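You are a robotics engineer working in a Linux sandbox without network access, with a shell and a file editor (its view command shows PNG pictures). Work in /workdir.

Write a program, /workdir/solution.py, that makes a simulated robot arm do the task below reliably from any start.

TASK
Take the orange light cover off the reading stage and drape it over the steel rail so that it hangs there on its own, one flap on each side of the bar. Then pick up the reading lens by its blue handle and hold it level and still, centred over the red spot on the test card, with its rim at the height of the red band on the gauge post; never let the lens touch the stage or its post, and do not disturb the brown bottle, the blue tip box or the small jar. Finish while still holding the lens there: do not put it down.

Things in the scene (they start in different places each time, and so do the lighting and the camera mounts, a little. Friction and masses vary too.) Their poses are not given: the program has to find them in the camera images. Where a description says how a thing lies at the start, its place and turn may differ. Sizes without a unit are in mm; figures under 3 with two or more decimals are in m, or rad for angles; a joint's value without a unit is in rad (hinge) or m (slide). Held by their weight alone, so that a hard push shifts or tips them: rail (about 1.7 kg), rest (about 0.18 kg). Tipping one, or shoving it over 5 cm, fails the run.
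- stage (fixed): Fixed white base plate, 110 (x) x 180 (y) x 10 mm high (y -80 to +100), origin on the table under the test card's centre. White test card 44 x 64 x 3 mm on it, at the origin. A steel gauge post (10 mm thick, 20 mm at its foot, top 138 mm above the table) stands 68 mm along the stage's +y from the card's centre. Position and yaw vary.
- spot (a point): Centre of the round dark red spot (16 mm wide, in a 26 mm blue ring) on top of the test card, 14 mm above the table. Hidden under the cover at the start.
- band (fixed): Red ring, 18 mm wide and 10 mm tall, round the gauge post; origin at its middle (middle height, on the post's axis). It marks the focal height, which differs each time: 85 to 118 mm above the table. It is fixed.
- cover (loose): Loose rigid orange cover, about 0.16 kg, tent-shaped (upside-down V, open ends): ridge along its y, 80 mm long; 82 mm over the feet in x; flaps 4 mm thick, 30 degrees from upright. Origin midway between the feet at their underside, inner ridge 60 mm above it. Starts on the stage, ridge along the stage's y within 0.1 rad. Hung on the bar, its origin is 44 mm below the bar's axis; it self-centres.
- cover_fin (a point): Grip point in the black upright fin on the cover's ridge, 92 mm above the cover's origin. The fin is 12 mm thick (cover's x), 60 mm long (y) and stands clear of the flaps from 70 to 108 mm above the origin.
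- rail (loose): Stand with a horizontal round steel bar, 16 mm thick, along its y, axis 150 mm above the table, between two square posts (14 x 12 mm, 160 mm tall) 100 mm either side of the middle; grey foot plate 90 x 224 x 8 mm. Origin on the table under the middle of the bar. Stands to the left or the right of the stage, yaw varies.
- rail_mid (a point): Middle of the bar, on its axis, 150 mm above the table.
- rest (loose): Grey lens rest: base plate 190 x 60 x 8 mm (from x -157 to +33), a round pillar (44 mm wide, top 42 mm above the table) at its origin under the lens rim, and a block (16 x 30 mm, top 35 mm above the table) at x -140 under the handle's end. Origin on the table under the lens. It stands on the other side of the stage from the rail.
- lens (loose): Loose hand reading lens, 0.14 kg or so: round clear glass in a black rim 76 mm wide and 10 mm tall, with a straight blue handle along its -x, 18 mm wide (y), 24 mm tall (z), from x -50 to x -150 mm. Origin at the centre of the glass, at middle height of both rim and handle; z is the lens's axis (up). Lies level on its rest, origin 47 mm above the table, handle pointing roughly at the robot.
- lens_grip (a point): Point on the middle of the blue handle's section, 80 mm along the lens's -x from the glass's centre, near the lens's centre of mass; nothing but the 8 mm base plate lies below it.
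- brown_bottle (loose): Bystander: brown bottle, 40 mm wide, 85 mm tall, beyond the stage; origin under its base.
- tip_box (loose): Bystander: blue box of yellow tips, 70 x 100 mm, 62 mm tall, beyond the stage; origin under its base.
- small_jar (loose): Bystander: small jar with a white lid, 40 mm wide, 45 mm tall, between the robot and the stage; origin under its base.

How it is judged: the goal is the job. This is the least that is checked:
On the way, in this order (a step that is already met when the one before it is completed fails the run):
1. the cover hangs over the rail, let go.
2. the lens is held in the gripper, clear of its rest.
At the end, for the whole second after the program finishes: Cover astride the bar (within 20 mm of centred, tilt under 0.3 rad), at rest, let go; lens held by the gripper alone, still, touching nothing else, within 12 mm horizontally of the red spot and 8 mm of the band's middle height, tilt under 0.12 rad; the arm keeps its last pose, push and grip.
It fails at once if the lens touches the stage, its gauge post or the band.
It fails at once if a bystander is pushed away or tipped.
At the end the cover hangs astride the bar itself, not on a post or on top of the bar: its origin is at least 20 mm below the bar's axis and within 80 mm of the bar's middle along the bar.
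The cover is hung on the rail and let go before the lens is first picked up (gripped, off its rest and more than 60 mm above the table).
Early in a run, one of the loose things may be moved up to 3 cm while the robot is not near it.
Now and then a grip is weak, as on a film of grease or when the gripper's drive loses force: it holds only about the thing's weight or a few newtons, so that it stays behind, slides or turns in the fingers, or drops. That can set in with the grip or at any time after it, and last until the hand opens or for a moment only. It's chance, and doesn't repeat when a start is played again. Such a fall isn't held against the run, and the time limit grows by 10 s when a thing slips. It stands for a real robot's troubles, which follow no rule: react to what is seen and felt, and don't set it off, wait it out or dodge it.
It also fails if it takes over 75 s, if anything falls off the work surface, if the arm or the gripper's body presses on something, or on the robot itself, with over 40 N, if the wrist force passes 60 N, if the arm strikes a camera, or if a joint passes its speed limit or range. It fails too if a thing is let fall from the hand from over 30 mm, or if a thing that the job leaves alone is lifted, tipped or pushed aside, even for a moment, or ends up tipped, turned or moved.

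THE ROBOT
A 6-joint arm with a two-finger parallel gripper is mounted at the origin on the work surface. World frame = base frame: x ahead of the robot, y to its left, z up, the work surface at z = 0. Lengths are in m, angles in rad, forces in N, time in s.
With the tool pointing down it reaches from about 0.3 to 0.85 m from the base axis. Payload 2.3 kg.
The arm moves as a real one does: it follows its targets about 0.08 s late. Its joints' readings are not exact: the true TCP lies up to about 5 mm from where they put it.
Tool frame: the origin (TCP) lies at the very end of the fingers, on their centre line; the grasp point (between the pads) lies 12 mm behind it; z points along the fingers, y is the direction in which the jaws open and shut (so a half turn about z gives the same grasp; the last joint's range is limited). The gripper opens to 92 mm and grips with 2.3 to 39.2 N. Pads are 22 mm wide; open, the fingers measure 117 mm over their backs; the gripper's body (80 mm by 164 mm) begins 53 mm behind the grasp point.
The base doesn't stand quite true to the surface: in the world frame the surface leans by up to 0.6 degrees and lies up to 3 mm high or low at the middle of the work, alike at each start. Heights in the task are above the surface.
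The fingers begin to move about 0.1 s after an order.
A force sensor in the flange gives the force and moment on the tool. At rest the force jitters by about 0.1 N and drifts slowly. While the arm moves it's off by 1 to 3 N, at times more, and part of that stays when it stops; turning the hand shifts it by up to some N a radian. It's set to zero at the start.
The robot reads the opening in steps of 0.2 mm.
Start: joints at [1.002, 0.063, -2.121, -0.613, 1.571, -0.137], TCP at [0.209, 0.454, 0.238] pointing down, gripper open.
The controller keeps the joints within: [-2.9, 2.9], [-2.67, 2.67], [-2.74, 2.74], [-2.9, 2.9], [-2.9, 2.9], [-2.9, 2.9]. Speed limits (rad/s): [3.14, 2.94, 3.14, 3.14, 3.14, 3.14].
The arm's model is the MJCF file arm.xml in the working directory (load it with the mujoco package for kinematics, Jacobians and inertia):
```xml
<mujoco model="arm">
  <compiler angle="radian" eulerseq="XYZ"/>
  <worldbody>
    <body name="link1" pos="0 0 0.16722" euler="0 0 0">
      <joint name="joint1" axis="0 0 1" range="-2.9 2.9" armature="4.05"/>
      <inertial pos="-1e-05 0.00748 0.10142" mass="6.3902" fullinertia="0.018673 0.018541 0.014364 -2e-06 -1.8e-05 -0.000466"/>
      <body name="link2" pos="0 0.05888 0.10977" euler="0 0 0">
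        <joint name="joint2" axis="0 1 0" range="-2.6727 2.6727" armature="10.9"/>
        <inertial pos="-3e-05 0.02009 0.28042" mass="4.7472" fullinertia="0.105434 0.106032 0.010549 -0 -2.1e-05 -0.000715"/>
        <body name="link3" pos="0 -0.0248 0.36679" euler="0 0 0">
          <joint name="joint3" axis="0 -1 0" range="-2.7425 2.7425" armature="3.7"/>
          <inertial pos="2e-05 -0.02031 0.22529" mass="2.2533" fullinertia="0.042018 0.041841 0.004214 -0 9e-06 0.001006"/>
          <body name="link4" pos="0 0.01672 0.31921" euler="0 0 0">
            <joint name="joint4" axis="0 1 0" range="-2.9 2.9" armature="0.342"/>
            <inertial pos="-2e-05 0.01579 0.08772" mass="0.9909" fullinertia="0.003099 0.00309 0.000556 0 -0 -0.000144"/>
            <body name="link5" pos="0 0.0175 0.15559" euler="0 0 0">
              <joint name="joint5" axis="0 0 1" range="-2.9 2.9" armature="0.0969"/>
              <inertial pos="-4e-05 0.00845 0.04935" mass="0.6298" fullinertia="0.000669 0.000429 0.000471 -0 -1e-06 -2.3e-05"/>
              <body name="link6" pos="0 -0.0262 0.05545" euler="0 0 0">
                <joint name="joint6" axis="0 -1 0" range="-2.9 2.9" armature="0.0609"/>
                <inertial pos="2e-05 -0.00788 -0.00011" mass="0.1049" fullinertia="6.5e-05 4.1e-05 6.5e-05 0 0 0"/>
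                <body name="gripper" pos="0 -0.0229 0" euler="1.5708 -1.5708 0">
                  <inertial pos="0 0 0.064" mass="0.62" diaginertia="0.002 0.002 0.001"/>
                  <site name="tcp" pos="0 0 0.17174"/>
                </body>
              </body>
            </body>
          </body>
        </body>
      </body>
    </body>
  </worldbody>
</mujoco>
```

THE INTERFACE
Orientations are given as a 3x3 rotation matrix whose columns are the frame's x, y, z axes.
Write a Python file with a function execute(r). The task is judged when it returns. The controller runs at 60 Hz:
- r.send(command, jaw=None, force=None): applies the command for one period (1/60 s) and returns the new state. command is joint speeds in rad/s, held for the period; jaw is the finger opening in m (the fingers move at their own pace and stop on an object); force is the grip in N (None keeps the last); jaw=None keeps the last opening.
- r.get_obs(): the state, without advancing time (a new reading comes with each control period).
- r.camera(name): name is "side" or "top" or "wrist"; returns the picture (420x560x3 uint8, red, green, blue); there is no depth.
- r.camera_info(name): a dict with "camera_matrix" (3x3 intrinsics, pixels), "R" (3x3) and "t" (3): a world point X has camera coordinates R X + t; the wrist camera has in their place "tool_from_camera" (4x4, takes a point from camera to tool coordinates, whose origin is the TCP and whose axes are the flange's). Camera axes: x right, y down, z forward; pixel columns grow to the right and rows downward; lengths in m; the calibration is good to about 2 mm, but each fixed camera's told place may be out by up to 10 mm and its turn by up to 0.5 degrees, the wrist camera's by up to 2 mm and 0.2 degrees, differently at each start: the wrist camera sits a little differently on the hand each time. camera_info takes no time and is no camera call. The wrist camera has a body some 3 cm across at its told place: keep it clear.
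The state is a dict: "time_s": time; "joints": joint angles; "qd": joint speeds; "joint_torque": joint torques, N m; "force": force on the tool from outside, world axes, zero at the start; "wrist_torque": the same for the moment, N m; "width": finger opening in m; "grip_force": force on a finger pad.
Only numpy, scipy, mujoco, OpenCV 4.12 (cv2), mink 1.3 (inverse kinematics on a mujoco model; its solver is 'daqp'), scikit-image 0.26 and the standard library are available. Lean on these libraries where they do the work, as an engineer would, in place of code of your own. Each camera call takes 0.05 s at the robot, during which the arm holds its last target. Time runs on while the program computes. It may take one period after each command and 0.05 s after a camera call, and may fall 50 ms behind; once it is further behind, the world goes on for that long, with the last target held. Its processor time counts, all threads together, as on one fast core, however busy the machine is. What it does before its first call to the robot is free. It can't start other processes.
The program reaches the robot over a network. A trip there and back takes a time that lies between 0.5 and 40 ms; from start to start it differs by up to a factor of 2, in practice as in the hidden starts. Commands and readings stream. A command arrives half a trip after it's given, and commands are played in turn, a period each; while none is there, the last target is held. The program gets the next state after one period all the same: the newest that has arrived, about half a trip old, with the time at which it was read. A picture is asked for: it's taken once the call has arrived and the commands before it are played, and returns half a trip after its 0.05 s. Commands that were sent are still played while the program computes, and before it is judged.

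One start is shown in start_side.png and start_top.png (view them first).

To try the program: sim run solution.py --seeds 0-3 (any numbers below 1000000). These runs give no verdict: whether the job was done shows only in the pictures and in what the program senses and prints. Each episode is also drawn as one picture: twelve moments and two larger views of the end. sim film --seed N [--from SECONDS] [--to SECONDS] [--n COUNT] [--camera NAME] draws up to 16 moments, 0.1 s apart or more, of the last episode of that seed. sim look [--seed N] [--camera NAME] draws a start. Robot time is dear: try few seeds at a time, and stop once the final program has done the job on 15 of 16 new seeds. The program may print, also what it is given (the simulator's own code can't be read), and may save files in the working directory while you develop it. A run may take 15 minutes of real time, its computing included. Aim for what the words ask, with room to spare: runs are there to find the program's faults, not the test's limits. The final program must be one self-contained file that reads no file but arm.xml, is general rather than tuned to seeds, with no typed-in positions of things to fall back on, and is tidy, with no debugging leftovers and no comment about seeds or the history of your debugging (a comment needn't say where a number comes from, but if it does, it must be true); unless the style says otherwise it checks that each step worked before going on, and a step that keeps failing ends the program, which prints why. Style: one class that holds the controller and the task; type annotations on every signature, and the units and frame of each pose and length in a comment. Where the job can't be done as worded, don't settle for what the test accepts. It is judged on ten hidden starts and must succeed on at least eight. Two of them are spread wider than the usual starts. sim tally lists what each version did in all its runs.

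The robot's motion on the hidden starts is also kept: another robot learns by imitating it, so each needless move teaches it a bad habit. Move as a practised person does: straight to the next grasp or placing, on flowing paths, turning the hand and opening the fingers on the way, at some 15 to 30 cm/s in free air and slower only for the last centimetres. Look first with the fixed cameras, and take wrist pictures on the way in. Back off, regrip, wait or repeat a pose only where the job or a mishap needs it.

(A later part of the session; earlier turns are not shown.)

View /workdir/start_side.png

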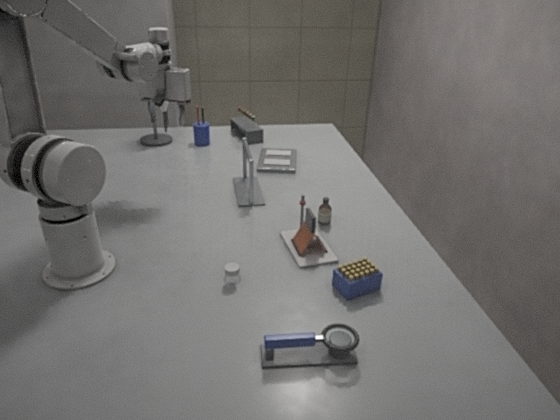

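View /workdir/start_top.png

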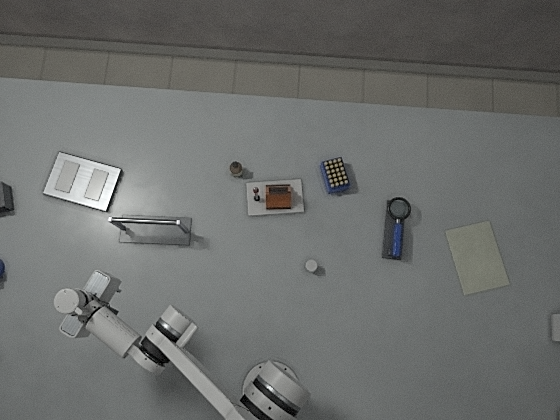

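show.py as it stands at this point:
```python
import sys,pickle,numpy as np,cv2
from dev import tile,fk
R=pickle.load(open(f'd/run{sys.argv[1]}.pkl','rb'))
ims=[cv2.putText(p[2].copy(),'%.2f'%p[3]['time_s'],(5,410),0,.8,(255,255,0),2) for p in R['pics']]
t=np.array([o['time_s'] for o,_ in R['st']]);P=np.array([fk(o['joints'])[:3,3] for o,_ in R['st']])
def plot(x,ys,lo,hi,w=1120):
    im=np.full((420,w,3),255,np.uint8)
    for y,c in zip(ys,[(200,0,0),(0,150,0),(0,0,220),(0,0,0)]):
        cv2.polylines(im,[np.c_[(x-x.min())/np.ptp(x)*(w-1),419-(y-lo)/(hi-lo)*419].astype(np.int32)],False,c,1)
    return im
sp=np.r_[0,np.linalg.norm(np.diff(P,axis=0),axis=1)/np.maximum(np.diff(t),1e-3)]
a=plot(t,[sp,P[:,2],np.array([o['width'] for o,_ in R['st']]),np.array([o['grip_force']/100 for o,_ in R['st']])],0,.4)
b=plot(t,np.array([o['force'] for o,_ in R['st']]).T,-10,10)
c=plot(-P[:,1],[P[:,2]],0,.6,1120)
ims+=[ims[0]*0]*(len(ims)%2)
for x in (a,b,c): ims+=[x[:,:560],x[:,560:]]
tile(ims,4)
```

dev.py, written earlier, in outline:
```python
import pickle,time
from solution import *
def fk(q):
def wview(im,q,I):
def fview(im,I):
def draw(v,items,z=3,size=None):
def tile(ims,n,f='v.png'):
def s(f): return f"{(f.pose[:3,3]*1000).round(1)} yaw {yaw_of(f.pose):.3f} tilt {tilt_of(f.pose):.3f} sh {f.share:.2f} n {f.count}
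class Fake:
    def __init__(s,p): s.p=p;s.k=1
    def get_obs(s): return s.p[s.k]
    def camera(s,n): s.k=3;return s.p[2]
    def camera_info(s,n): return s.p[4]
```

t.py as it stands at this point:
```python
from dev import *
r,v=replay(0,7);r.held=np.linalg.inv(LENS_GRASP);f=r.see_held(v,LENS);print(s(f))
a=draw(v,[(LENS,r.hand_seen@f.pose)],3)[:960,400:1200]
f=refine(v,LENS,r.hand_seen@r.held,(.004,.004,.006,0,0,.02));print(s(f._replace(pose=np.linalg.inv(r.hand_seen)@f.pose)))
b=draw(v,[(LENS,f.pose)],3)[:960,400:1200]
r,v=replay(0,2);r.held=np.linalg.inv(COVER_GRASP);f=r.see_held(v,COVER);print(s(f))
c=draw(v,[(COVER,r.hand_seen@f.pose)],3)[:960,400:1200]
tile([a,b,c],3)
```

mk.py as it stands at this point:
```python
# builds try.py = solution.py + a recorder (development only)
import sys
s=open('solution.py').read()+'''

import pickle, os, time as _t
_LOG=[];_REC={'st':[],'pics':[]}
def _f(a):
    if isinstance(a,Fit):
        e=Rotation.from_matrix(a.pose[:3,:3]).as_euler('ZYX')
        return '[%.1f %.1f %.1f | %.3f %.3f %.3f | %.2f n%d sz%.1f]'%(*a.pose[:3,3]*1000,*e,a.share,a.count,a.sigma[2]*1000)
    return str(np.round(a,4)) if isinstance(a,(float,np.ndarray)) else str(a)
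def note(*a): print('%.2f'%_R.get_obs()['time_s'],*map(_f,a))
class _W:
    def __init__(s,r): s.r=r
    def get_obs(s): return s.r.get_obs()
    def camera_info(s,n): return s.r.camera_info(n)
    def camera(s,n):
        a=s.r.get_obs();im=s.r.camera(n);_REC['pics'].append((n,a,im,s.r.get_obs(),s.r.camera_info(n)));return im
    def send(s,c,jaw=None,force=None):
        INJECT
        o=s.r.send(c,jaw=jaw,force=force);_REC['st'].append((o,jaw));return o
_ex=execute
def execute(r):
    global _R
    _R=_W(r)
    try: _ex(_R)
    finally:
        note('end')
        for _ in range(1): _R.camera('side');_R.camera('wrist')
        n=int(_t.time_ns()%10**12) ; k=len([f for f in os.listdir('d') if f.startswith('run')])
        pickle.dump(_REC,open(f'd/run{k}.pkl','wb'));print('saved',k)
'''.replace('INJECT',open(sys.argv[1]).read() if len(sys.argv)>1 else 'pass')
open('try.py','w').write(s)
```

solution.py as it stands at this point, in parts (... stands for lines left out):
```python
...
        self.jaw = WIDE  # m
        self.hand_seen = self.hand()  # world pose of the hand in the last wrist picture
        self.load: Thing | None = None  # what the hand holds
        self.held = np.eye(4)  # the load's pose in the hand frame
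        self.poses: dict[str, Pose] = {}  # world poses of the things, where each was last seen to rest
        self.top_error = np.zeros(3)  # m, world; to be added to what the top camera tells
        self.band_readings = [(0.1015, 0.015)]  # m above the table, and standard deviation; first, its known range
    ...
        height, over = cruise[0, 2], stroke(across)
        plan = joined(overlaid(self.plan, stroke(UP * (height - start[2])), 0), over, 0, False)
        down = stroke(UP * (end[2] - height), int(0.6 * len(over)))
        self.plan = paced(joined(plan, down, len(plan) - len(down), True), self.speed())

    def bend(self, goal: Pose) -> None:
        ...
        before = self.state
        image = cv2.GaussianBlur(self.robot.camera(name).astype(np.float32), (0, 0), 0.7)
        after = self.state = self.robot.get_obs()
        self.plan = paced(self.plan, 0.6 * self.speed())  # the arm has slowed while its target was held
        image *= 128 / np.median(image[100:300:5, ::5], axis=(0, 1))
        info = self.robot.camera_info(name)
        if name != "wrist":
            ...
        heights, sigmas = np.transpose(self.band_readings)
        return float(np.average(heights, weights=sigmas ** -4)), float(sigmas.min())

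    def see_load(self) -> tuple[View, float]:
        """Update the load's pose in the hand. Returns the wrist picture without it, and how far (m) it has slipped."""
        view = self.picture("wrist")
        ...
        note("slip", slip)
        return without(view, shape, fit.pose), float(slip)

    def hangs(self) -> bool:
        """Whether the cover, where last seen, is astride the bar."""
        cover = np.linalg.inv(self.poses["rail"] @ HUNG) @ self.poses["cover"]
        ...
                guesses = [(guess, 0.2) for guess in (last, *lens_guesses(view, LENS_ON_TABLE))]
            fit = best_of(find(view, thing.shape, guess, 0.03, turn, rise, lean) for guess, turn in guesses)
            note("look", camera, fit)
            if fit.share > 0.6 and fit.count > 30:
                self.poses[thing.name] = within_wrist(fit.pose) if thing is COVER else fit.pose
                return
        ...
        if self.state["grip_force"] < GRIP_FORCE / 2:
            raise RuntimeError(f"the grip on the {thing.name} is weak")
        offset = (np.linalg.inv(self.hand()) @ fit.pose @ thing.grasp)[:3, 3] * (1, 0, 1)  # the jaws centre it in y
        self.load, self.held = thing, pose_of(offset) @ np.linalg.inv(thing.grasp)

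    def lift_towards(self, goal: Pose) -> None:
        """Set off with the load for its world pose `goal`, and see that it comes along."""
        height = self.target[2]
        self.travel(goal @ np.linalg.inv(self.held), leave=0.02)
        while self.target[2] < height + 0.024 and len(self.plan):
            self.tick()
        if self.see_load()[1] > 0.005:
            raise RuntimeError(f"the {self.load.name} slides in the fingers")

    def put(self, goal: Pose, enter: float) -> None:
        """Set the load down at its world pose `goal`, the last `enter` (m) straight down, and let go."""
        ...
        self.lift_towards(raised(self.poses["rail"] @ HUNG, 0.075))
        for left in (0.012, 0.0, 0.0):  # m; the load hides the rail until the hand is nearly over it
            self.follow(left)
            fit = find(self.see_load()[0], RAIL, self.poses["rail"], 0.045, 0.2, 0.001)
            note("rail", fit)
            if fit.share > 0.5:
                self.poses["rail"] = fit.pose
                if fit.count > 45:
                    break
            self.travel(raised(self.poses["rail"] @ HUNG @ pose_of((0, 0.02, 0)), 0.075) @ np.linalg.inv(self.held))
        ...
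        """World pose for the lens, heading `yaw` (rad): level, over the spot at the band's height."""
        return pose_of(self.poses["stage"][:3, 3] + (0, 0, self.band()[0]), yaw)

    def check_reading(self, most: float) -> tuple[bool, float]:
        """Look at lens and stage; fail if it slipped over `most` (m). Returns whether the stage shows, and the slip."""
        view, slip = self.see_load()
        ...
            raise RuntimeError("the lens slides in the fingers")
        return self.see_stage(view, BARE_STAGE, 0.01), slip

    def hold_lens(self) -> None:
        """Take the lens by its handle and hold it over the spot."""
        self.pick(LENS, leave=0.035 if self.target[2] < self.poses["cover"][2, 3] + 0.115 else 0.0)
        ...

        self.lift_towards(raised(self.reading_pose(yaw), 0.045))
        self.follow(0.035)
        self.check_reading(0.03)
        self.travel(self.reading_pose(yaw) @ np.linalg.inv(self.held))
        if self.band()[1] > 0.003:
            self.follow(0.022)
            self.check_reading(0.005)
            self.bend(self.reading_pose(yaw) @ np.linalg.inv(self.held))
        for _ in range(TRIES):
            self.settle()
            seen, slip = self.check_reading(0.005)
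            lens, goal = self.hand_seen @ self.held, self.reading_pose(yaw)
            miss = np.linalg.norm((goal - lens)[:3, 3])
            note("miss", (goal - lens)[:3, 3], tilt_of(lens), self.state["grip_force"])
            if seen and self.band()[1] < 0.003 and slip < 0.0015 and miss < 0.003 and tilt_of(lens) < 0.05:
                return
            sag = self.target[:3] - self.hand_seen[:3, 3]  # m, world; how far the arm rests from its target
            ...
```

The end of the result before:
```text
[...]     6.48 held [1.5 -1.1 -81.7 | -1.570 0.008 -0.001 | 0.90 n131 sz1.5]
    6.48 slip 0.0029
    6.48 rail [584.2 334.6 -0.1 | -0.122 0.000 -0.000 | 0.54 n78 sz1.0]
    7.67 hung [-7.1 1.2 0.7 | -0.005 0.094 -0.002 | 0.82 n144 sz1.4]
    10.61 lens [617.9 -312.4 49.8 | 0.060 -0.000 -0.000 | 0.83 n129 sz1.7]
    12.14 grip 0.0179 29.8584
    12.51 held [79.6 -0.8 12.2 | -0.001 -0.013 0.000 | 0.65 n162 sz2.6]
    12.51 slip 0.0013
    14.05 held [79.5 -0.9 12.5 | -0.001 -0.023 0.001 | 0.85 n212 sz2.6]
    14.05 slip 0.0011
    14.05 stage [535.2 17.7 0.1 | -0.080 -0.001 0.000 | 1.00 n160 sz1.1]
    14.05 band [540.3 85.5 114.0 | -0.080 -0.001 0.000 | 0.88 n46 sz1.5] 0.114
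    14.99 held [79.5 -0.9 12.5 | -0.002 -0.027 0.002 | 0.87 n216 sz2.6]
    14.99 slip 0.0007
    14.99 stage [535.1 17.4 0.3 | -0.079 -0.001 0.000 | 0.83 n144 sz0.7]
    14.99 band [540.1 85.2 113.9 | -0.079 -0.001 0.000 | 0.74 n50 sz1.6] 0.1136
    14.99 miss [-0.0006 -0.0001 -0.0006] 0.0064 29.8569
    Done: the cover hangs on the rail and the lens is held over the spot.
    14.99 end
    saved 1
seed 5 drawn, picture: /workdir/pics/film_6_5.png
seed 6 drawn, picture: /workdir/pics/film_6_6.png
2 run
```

```bash
cd /workdir; python show.py 1; cp v.png v2.png; cat > t.py <<'E'
from dev import *
ims=[]
for run,p in ((1,pose_of((.5842,.3346,0),-.122)),(2,pose_of((.4968,.2324,-.0013),-.324))):
  for i in (3,4):
    r,v=replay(run,i);ims.append(draw(v,[(RAIL,p)],3)[:800,450:1150])
tile(ims,4)
E
python t.py
```

View /workdir/v.png

View /workdir/v2.png

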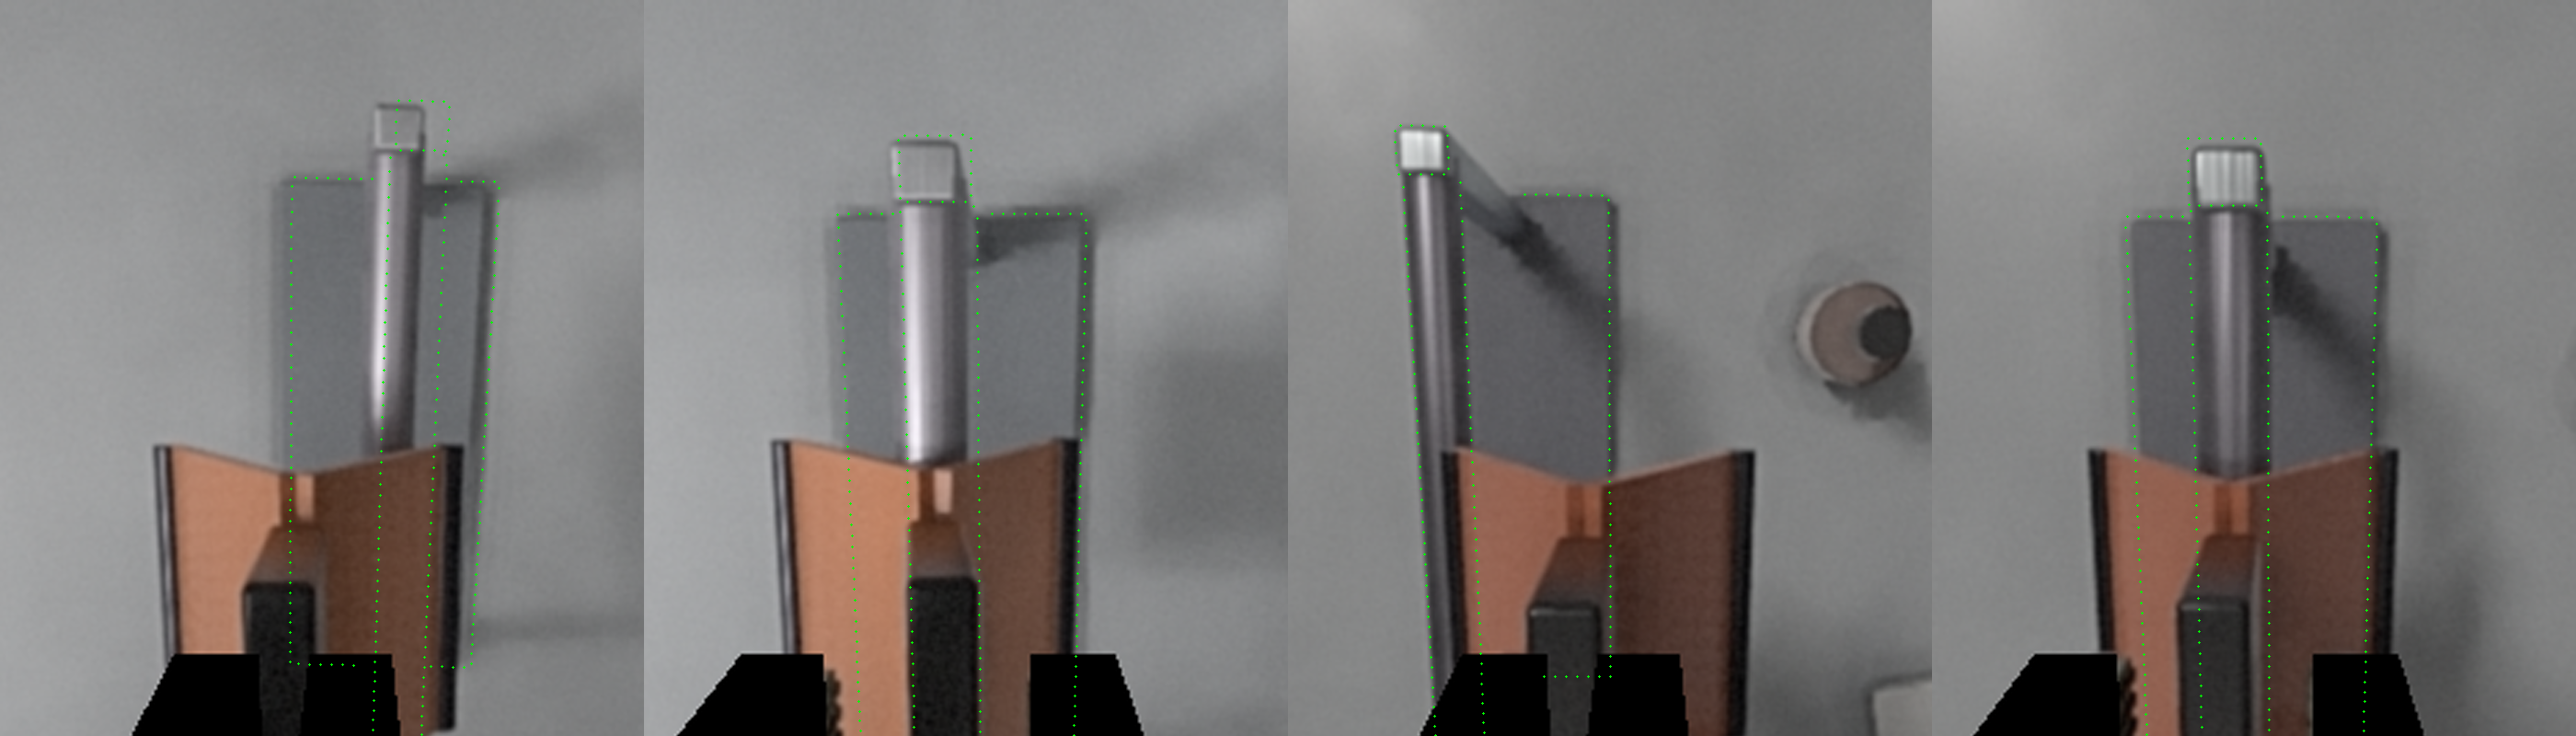

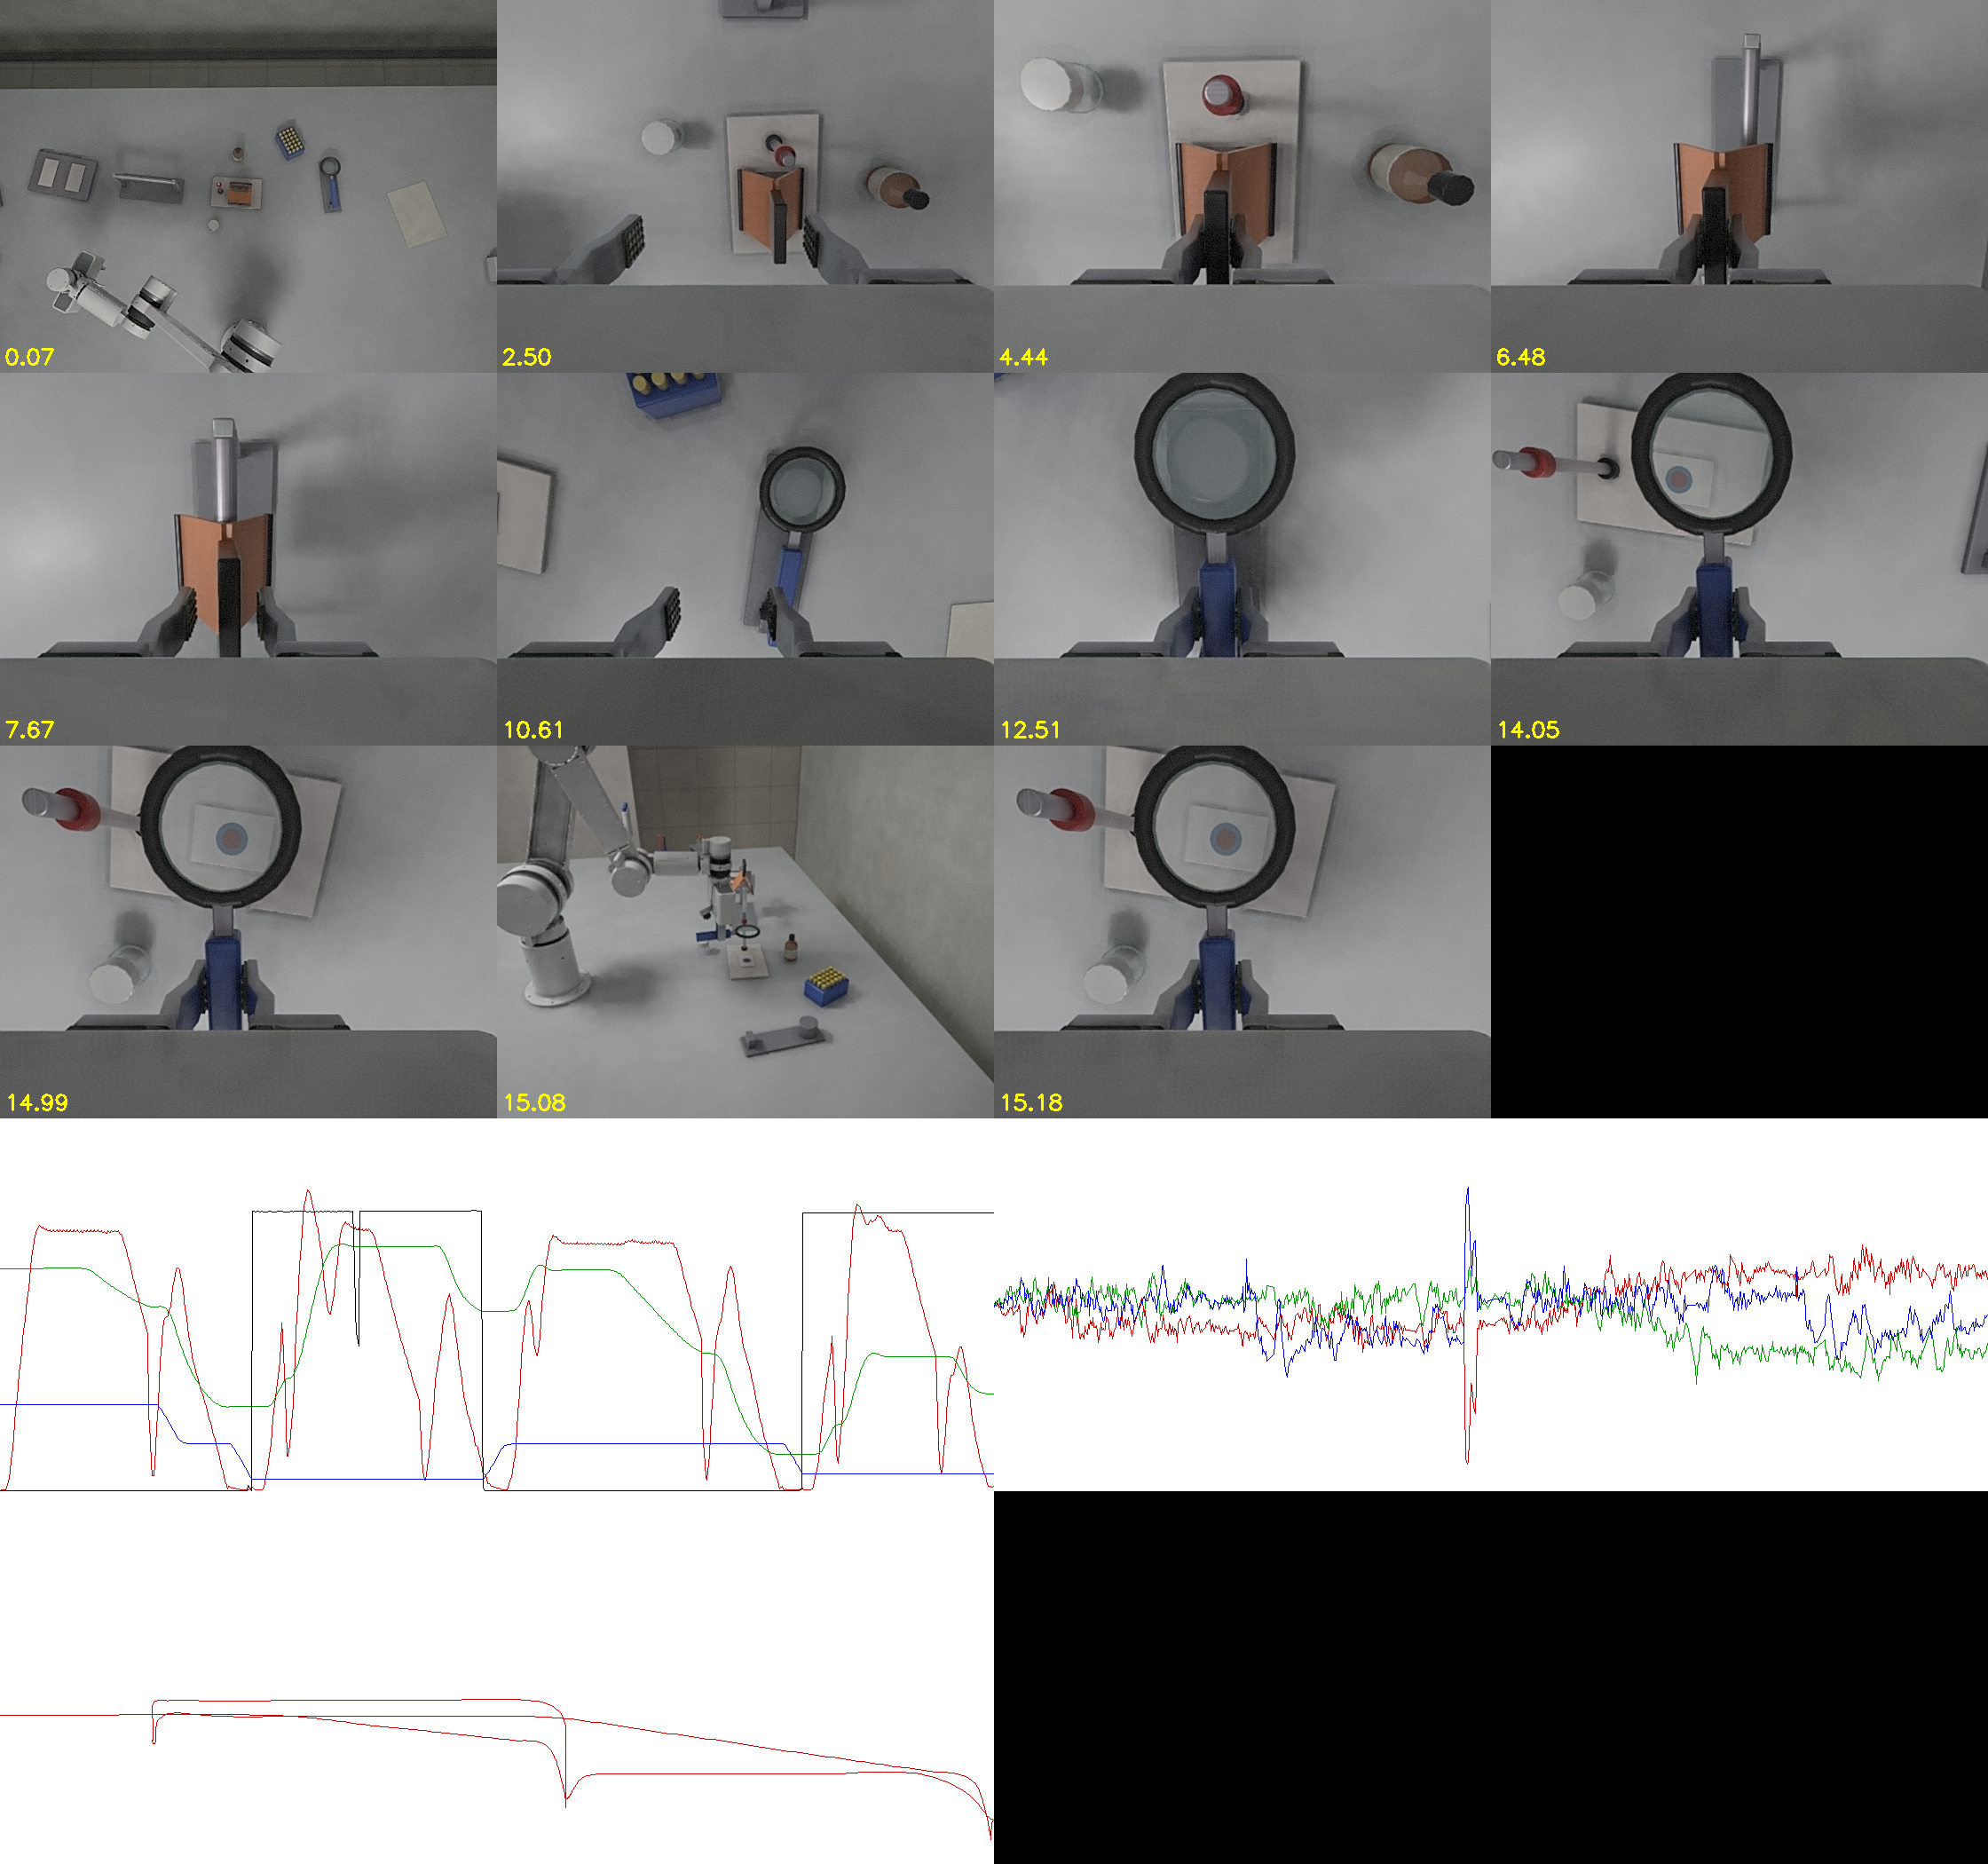

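```bash
cd /workdir; python - <<'E'
s=open('solution.py').read()
def rep(a,b):
    global s
    assert s.count(a)==1,a
    s=s.replace(a,b)
rep('''        self.plan = paced(self.plan, 0.6 * self.speed())  # the arm has slowed while its target was held
''','')
rep("len(plan) - len(down), True)","len(plan) - len(down) + 10 * (len(down) > 40), True)")
rep('''        self.held = np.eye(4)  # the load's pose in the hand frame
''','''        self.gripped = self.held = np.eye(4)  # the load's pose in the hand frame: when gripped, and as last seen
''')
rep("self.load, self.held = thing, pose_of(offset) @ np.linalg.inv(thing.grasp)","self.gripped = self.held = pose_of(offset) @ np.linalg.inv(thing.grasp)\n        self.load = thing")
a=s.index("    def see_load(");b=s.index("    def hangs(")
s=s[:a]+'''    def slip_since(self, before: Pose) -> float:
        """How far (m) the load has slid or swung in the fingers since it had the pose `before` (hand frame)."""
        points = np.array([np.zeros(3), self.load.grasp[:3, 3]])
        return float(np.linalg.norm((moved(self.held, points) - moved(before, points))[:, ::2], axis=1).max())

    def see_load(self) -> View:
        """Update the load's pose in the hand from a wrist picture, and return the picture without the load."""
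        view = self.picture("wrist")
        self.check_load()
        shape, pivot = self.load.shape, moved(np.linalg.inv(self.held), PADS)
        sigma = (0.003, 0.003, 0.003, *(0.01 + 0.15 * np.abs(self.held[1, :3])))  # it turns about the jaws' axis
        fit = refine(view, shape, self.hand_seen @ self.held, sigma, 6, pivot)
        if fit.share < 0.6:
            swung = (self.hand_seen @ pose_of(PADS, 0, pitch) @ pose_of(-PADS) @ self.gripped
                     for pitch in np.linspace(-1.0, 1.0, 11))
            fit = best_of([fit, *(refine(view, shape, search(view, shape, guess, 0.004, 0, 0.015), sigma, 6, pivot)
                                  for guess in swung)])
        note("held", fit._replace(pose=np.linalg.inv(self.hand_seen) @ fit.pose))
        if fit.share < 0.45 or fit.count < 40:
            raise RuntimeError(f"the {self.load.name} is not to be seen in the hand")
        self.held = np.linalg.inv(self.hand_seen) @ fit.pose
        note("slip", self.slip_since(self.gripped))
        if self.slip_since(self.gripped) < SLIP:
            self.held[:3, :3] = self.gripped[:3, :3]  # so small a turn is only the fit's noise
        return without(view, shape, fit.pose)

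'''+s[b:]
rep('''        if self.see_load()[1] > 0.005:
            raise RuntimeError(f"the {self.load.name} slides in the fingers")
''','''        self.check_firm()
''')
rep('''    def lift_towards(''','''    def check_firm(self) -> View:
        """Look at the load and fail if it has slipped; returns the wrist picture without it."""
        view = self.see_load()
        if self.slip_since(self.gripped) >= SLIP:
            raise RuntimeError(f"the {self.load.name} slides in the fingers")
        return view

    def lift_towards(''')
rep('''fit = find(self.see_load()[0], RAIL, self.poses["rail"], 0.045, 0.2, 0.001)''','''fit = find(self.see_load(), RAIL_FOOT, self.poses["rail"], 0.045, 0.2, 0.001)''')
rep("fit.count > 45","fit.count > 30")
a=s.index("    def check_reading(");b=s.index("    def hold_lens(")
s=s[:a]+s[b:]
rep("self.check_reading(0.03)","self.see_stage(self.check_firm(), BARE_STAGE, 0.01)")
rep("            self.check_reading(0.005)\n","            self.see_stage(self.check_firm(), BARE_STAGE, 0.01)\n")
rep("            seen, slip = self.check_reading(0.005)\n","            before = self.held\n            seen = self.see_stage(self.check_firm(), BARE_STAGE, 0.01)\n")
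rep("slip < 0.0015","self.slip_since(before) < 0.001")
rep("TRIES = 4","SLIP = 0.005  # m; a thing that has moved this far in the fingers has slipped\nTRIES = 4")
open('solution.py','w').write(s)
E
cat > t.py <<'E'
from dev import *
for run,p in ((1,pose_of((.553,.332,0),-.11)),(2,pose_of((.5268,.2154,-.0013),-.324))):
    r,v=replay(run,3);v=without(v,COVER.shape,r.hand_seen@np.linalg.inv(COVER.grasp))
    print(s(find(v,RAIL_FOOT,p,.045,.2,.001)));print(s(refine(v,RAIL_FOOT,search(v,RAIL,p,.045,.2),(.01,.01,.001,0,0,.1),6)))
E
python t.py; python mk.py; sim run try.py --seeds 30-37 > o1.txt; grep -vE ' (held|stage|band|slip|saved) ' o1.txt
```

```text
[5.835e+02 3.342e+02 1.000e-01] yaw -0.113 tilt 0.000 sh 0.67 n 56 sig [0.7 1.1 1. ]
[5.835e+02 3.343e+02 1.000e-01] yaw -0.113 tilt 0.000 sh 0.67 n 56 sig [0.7 1.1 1. ]
[498.7 231.7  -1.2] yaw -0.317 tilt 0.000 sh 0.58 n 30 sig [1.9 1.4 1. ]
[499.2 231.2  -1.2] yaw -0.313 tilt 0.000 sh 0.69 n 36 sig [1.9 1.4 1. ]
seed 30: ran (16.26 s, 0.26 s of it while the program computed)
  peaks (forces smoothed over 0.04 s; joint_speed as a share of its limit): {'wrist_N': 3.01, 'joint_speed': 0.29}
  printed:
    0.33 survey [561.6 32.7 -0.0 | 0.061 0.000 -0.000 | 1.00 n44 sz0.0] [628.5 -182.2 47.0 | 0.668 -0.000 -0.000 | 0.92 n44 sz0.0] [491.9 403.8 0.0 | -0.265 -0.000 0.000 | 0.93 n42 sz0.0]
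    2.52 cover [578.5 38.0 5.7 | 0.136 -0.000 -0.000 | 0.84 n110 sz3.0]
    4.12 grip 0.0119 29.9577
    6.64 rail [525.4 431.1 -2.7 | -0.278 0.000 0.000 | 0.72 n49 sz1.0]
    7.94 hung [0.5 0.8 -0.0 | -0.004 -0.002 0.012 | 0.83 n142 sz1.5]
    10.82 lens [642.1 -185.2 46.2 | 0.646 0.000 -0.000 | 0.73 n106 sz2.3]
    12.36 grip 0.0179 29.7655
    14.78 miss [-0.0004 -0.0016 -0.0011] 0.0019 30.0
    14.78 end
seed 31: ran (39.62 s, 0.58 s of it while the program computed)
  peaks (forces smoothed over 0.04 s; joint_speed as a share of its limit): {'wrist_N': 6.49, 'joint_speed': 0.34}
  printed:
    0.31 survey [587.1 -42.0 -0.0 | -0.014 0.000 0.000 | 1.00 n44 sz0.0] [663.3 186.1 47.0 | 0.095 0.000 0.000 | 0.98 n47 sz0.0] [648.6 -305.1 -0.0 | -0.236 0.000 -0.000 | 0.93 n25 sz0.0]
    2.79 cover [579.6 -49.5 9.6 | 0.049 -0.000 0.000 | 0.82 n119 sz2.9]
    4.38 grip 0.0119 29.9752
    6.34 rail [634.0 -303.5 -0.1 | -0.220 0.000 0.000 | 0.61 n25 sz1.0]
    6.93 rail [633.9 -303.1 -0.0 | -0.223 0.000 0.000 | 0.67 n26 sz1.0]
    7.12 rail [634.4 -303.4 0.0 | -0.216 0.000 0.000 | 0.65 n26 sz1.0]
    hang_cover, try 1: the rail is not where it was seen.
    10.69 look wrist [580.8 -49.2 8.9 | 0.045 -0.005 -0.016 | 0.93 n142 sz2.9]
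    10.78 cover [580.9 -49.1 9.3 | 0.043 -0.003 -0.017 | 0.88 n134 sz2.6]
    12.34 grip 0.0119 29.9523
    14.29 rail [633.1 -303.2 0.1 | -0.225 0.000 0.000 | 0.58 n25 sz1.0]
    14.84 rail [634.2 -304.2 0.1 | -0.190 0.000 0.000 | 0.69 n27 sz1.0]
    15.19 rail [631.0 -301.9 0.2 | -0.256 0.000 0.000 | 0.70 n28 sz1.0]
    hang_cover, try 2: the rail is not where it was seen.
    18.75 look wrist [581.9 -49.0 9.1 | 0.036 -0.005 -0.017 | 0.89 n135 sz2.9]
    18.84 cover [581.9 -48.9 9.5 | 0.035 -0.002 -0.017 | 0.87 n132 sz2.5]
    20.41 grip 0.0119 29.9532
    22.37 rail [631.5 -303.0 0.3 | -0.250 0.000 0.000 | 0.67 n29 sz1.0]
    22.92 rail [631.9 -302.6 0.3 | -0.244 0.000 0.000 | 0.72 n29 sz1.0]
    23.12 rail [633.5 -303.5 0.4 | -0.221 0.000 0.000 | 0.67 n26 sz1.0]
    hang_cover, try 3: the rail is not where it was seen.
    26.68 look wrist [583.0 -48.1 9.6 | 0.031 -0.003 -0.018 | 0.87 n132 sz2.8]
    26.77 cover [583.1 -48.0 9.6 | 0.029 -0.003 -0.017 | 0.91 n138 sz2.5]
    28.33 grip 0.0119 29.955
    30.30 rail [633.0 -304.0 0.4 | -0.226 0.000 0.000 | 0.81 n34 sz1.0]
    31.43 hung [-5.7 -0.9 0.8 | 0.004 0.087 -0.002 | 0.91 n155 sz1.5]
    33.82 lens [654.4 179.4 47.0 | 0.073 -0.000 0.000 | 0.85 n147 sz1.8]
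    35.37 grip 0.0179 29.9113
    38.12 miss [-0.0001  0.0002  0.0014] 0.0003 29.9105
    38.12 end
seed 32: ran (16.39 s, 0.23 s of it while the program computed)
  peaks (forces smoothed over 0.04 s; joint_speed as a share of its limit): {'wrist_N': 4.02, 'joint_speed': 0.37}
  printed:
    0.29 survey [459.8 -70.2 -0.0 | -0.114 0.000 0.000 | 0.98 n44 sz0.0] [661.3 -167.4 47.0 | 0.514 0.000 -0.000 | 0.96 n46 sz0.0] [589.6 339.4 0.0 | 0.126 0.000 0.000 | 0.89 n25 sz0.0]
    2.61 cover [461.8 -96.1 8.9 | -0.161 -0.000 -0.000 | 0.79 n108 sz3.1]
    4.19 grip 0.0119 29.9588
    6.96 rail [618.5 337.0 0.1 | 0.120 -0.000 0.000 | 0.96 n80 sz1.0]
    8.24 hung [-4.6 0.3 -0.3 | -0.002 0.078 -0.008 | 0.90 n156 sz1.6]
    10.86 lens [663.8 -189.0 47.4 | 0.503 -0.000 -0.000 | 0.70 n111 sz2.4]
    12.39 grip 0.0179 29.8736
    14.91 miss [-0.0003 -0.     -0.0005] 0.0027 29.8737
    14.91 end
seed 33: ran (10.92 s, 0.79 s of it while the program computed)
  peaks (forces smoothed over 0.04 s; joint_speed as a share of its limit): {'wrist_N': 36.88, 'joint_speed': 0.32}
  printed:
    0.30 survey [484.3 118.1 -0.0 | -0.148 0.000 -0.000 | 0.96 n43 sz0.0] [598.1 326.8 47.0 | -0.151 -0.000 0.000 | 0.96 n46 sz0.0] [430.2 -224.7 0.0 | 0.032 -0.000 -0.000 | 0.83 n38 sz0.0]
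    2.11 cover [492.6 113.5 6.7 | -0.164 -0.000 -0.000 | 0.72 n101 sz3.0]
    3.69 grip 0.0119 29.9696
    5.91 rail [478.3 -205.1 -2.5 | 0.077 -0.000 -0.000 | 0.60 n46 sz1.0]
    hang_cover, try 1: the hand bumped into something.
    While putting it back: the hand bumped into something.
    7.53 look wrist [689.0 -138.0 2.4 | 1.411 0.038 -0.043 | 0.44 n63 sz7.0]
    7.67 look top [680.1 -145.9 3.0 | 1.429 -0.000 -0.000 | 0.54 n25 sz0.0]
    hang_cover, try 2: the cover is nowhere to be seen in a pose it can be taken from.
    8.42 look wrist [688.0 -138.2 1.6 | 1.413 0.049 -0.029 | 0.45 n59 sz7.5]
    8.55 look top [680.1 -145.9 3.0 | 1.429 -0.000 -0.000 | 0.57 n26 sz0.0]
    hang_cover, try 3: the cover is nowhere to be seen in a pose it can be taken from.
    9.31 look wrist [685.3 -138.7 3.6 | 1.413 0.059 -0.014 | 0.45 n54 sz7.9]
    9.45 look top [680.6 -145.9 3.0 | 1.430 -0.000 -0.000 | 0.57 n26 sz0.0]
    hang_cover, try 4: the cover is nowhere to be seen in a pose it can be taken from.
    Stopped: hang_cover failed 4 times.
    9.45 end
seed 34: ran (16.95 s, 0.25 s of it while the program computed)
  peaks (forces smoothed over 0.04 s; joint_speed as a share of its limit): {'wrist_N': 4.24, 'joint_speed': 0.35}
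  printed:
    0.33 survey [479.8 26.8 -0.0 | 0.093 0.000 -0.000 | 1.00 n44 sz0.0] [654.9 -300.9 47.0 | 0.302 -0.000 -0.000 | 0.85 n40 sz0.0] [525.4 372.1 -0.0 | 0.293 0.000 0.000 | 0.96 n27 sz0.0]
    2.42 cover [488.2 28.6 8.2 | 0.170 -0.000 -0.000 | 0.87 n126 sz2.9]
    4.01 grip 0.0119 29.9822
    6.46 rail [511.7 396.8 -1.2 | 0.276 0.000 0.000 | 0.95 n61 sz1.0]
    7.77 hung [-5.1 0.5 -0.9 | -0.003 0.081 0.000 | 0.90 n158 sz1.5]
    10.97 lens [656.7 -298.0 48.9 | 0.276 -0.000 -0.000 | 0.94 n148 sz1.7]
    12.50 grip 0.0179 29.7864
    15.45 miss [-0.0007 -0.0002 -0.    ] 0.0017 29.7877
    15.45 end
seed 35: ran (19.99 s, 0.28 s of it while the program computed)
  peaks (forces smoothed over 0.04 s; joint_speed as a share of its limit): {'wrist_N': 4.23, 'joint_speed': 0.34}
  printed:
    0.26 survey [633.2 -72.0 -0.0 | 0.273 0.000 0.000 | 1.00 n43 sz0.0] [507.9 -168.7 47.0 | -0.467 0.000 0.000 | 0.96 n46 sz0.0] [467.5 365.1 -0.0 | 0.280 0.000 0.000 | 0.97 n28 sz0.0]
    2.92 cover [633.0 -78.1 8.0 | 0.191 -0.000 -0.000 | 0.96 n136 sz2.9]
    4.51 grip 0.0119 29.937
    hang_cover, try 1: the cover slipped out of the fingers.
    6.17 look wrist [635.6 -75.8 7.5 | 0.188 0.001 -0.016 | 0.97 n146 sz2.8]
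    6.26 cover [635.6 -75.7 7.9 | 0.193 0.001 -0.016 | 0.89 n136 sz2.5]
    7.83 grip 0.0119 29.9849
    10.69 rail [494.9 362.1 -1.3 | 0.274 -0.000 0.000 | 0.85 n47 sz1.0]
    11.98 hung [-6.3 -0.1 -1.8 | 0.010 0.103 -0.011 | 0.90 n154 sz1.5]
    14.72 lens [507.4 -172.0 47.0 | -0.461 -0.000 -0.000 | 0.85 n151 sz1.7]
    16.26 grip 0.0179 29.9955
    18.50 miss [-0.0012 -0.0007 -0.001 ] 0.0015 29.9951
    18.50 end
seed 36: ran (16.18 s, 0.22 s of it while the program computed)
  peaks (forces smoothed over 0.04 s; joint_speed as a share of its limit): {'wrist_N': 3.85, 'joint_speed': 0.41}
  printed:
    0.28 survey [582.6 93.1 -0.0 | -0.061 0.000 -0.000 | 1.00 n44 sz0.0] [621.4 300.1 47.0 | -0.239 0.000 0.000 | 0.96 n46 sz0.0] [510.4 -271.9 -0.0 | 0.273 -0.000 -0.000 | 0.78 n35 sz0.0]
    2.37 cover [589.1 97.3 7.7 | -0.011 -0.000 -0.000 | 0.75 n104 sz2.9]
    3.95 grip 0.0119 29.9705
    6.30 rail [520.0 -288.1 -2.1 | 0.269 0.000 0.000 | 0.92 n36 sz1.0]
    7.55 hung [4.4 -1.3 1.4 | -0.011 -0.059 0.003 | 0.88 n155 sz1.5]
    10.53 lens [630.0 302.6 46.9 | -0.258 -0.000 0.000 | 0.89 n155 sz1.8]
    12.07 grip 0.0179 29.9085
    14.70 miss [-0.0003 -0.0001  0.0004] 0.0001 29.9074
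    14.70 end
seed 37: ran (15.98 s, 0.2 s of it while the program computed)
  peaks (forces smoothed over 0.04 s; joint_speed as a share of its limit): {'wrist_N': 3.62, 'joint_speed': 0.43}
  printed:
    0.28 survey [650.0 -49.0 -0.0 | 0.128 0.000 0.000 | 1.00 n43 sz0.0] [566.7 152.9 47.0 | -0.166 -0.000 0.000 | 0.96 n46 sz0.0] [438.2 -256.3 0.0 | -0.292 -0.000 -0.000 | 0.76 n34 sz0.0]
    2.90 cover [646.1 -53.7 8.1 | 0.081 -0.000 -0.000 | 0.86 n123 sz3.0]
    4.48 grip 0.0119 29.9904
    6.58 rail [414.7 -271.3 -1.1 | -0.327 -0.000 0.000 | 0.74 n31 sz1.0]
    7.87 hung [0.7 -0.4 0.1 | 0.015 0.001 -0.013 | 0.78 n134 sz1.6]
    10.16 lens [565.1 148.8 46.0 | -0.173 -0.000 0.000 | 0.87 n153 sz1.8]
    11.71 grip 0.0179 29.9795
    14.49 miss [-0.0004  0.     -0.0004] 0.0 29.9794
    14.49 end
seed 30 drawn, picture: /workdir/pics/film_14_30.png
seed 31 drawn, picture: /workdir/pics/film_14_31.png
seed 32 drawn, picture: /workdir/pics/film_14_32.png
seed 33 drawn, picture: /workdir/pics/film_14_33.png
seed 34 drawn, picture: /workdir/pics/film_14_34.png
seed 35 drawn, picture: /workdir/pics/film_14_35.png
seed 36 drawn, picture: /workdir/pics/film_14_36.png
seed 37 drawn, picture: /workdir/pics/film_14_37.png
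8 run
```

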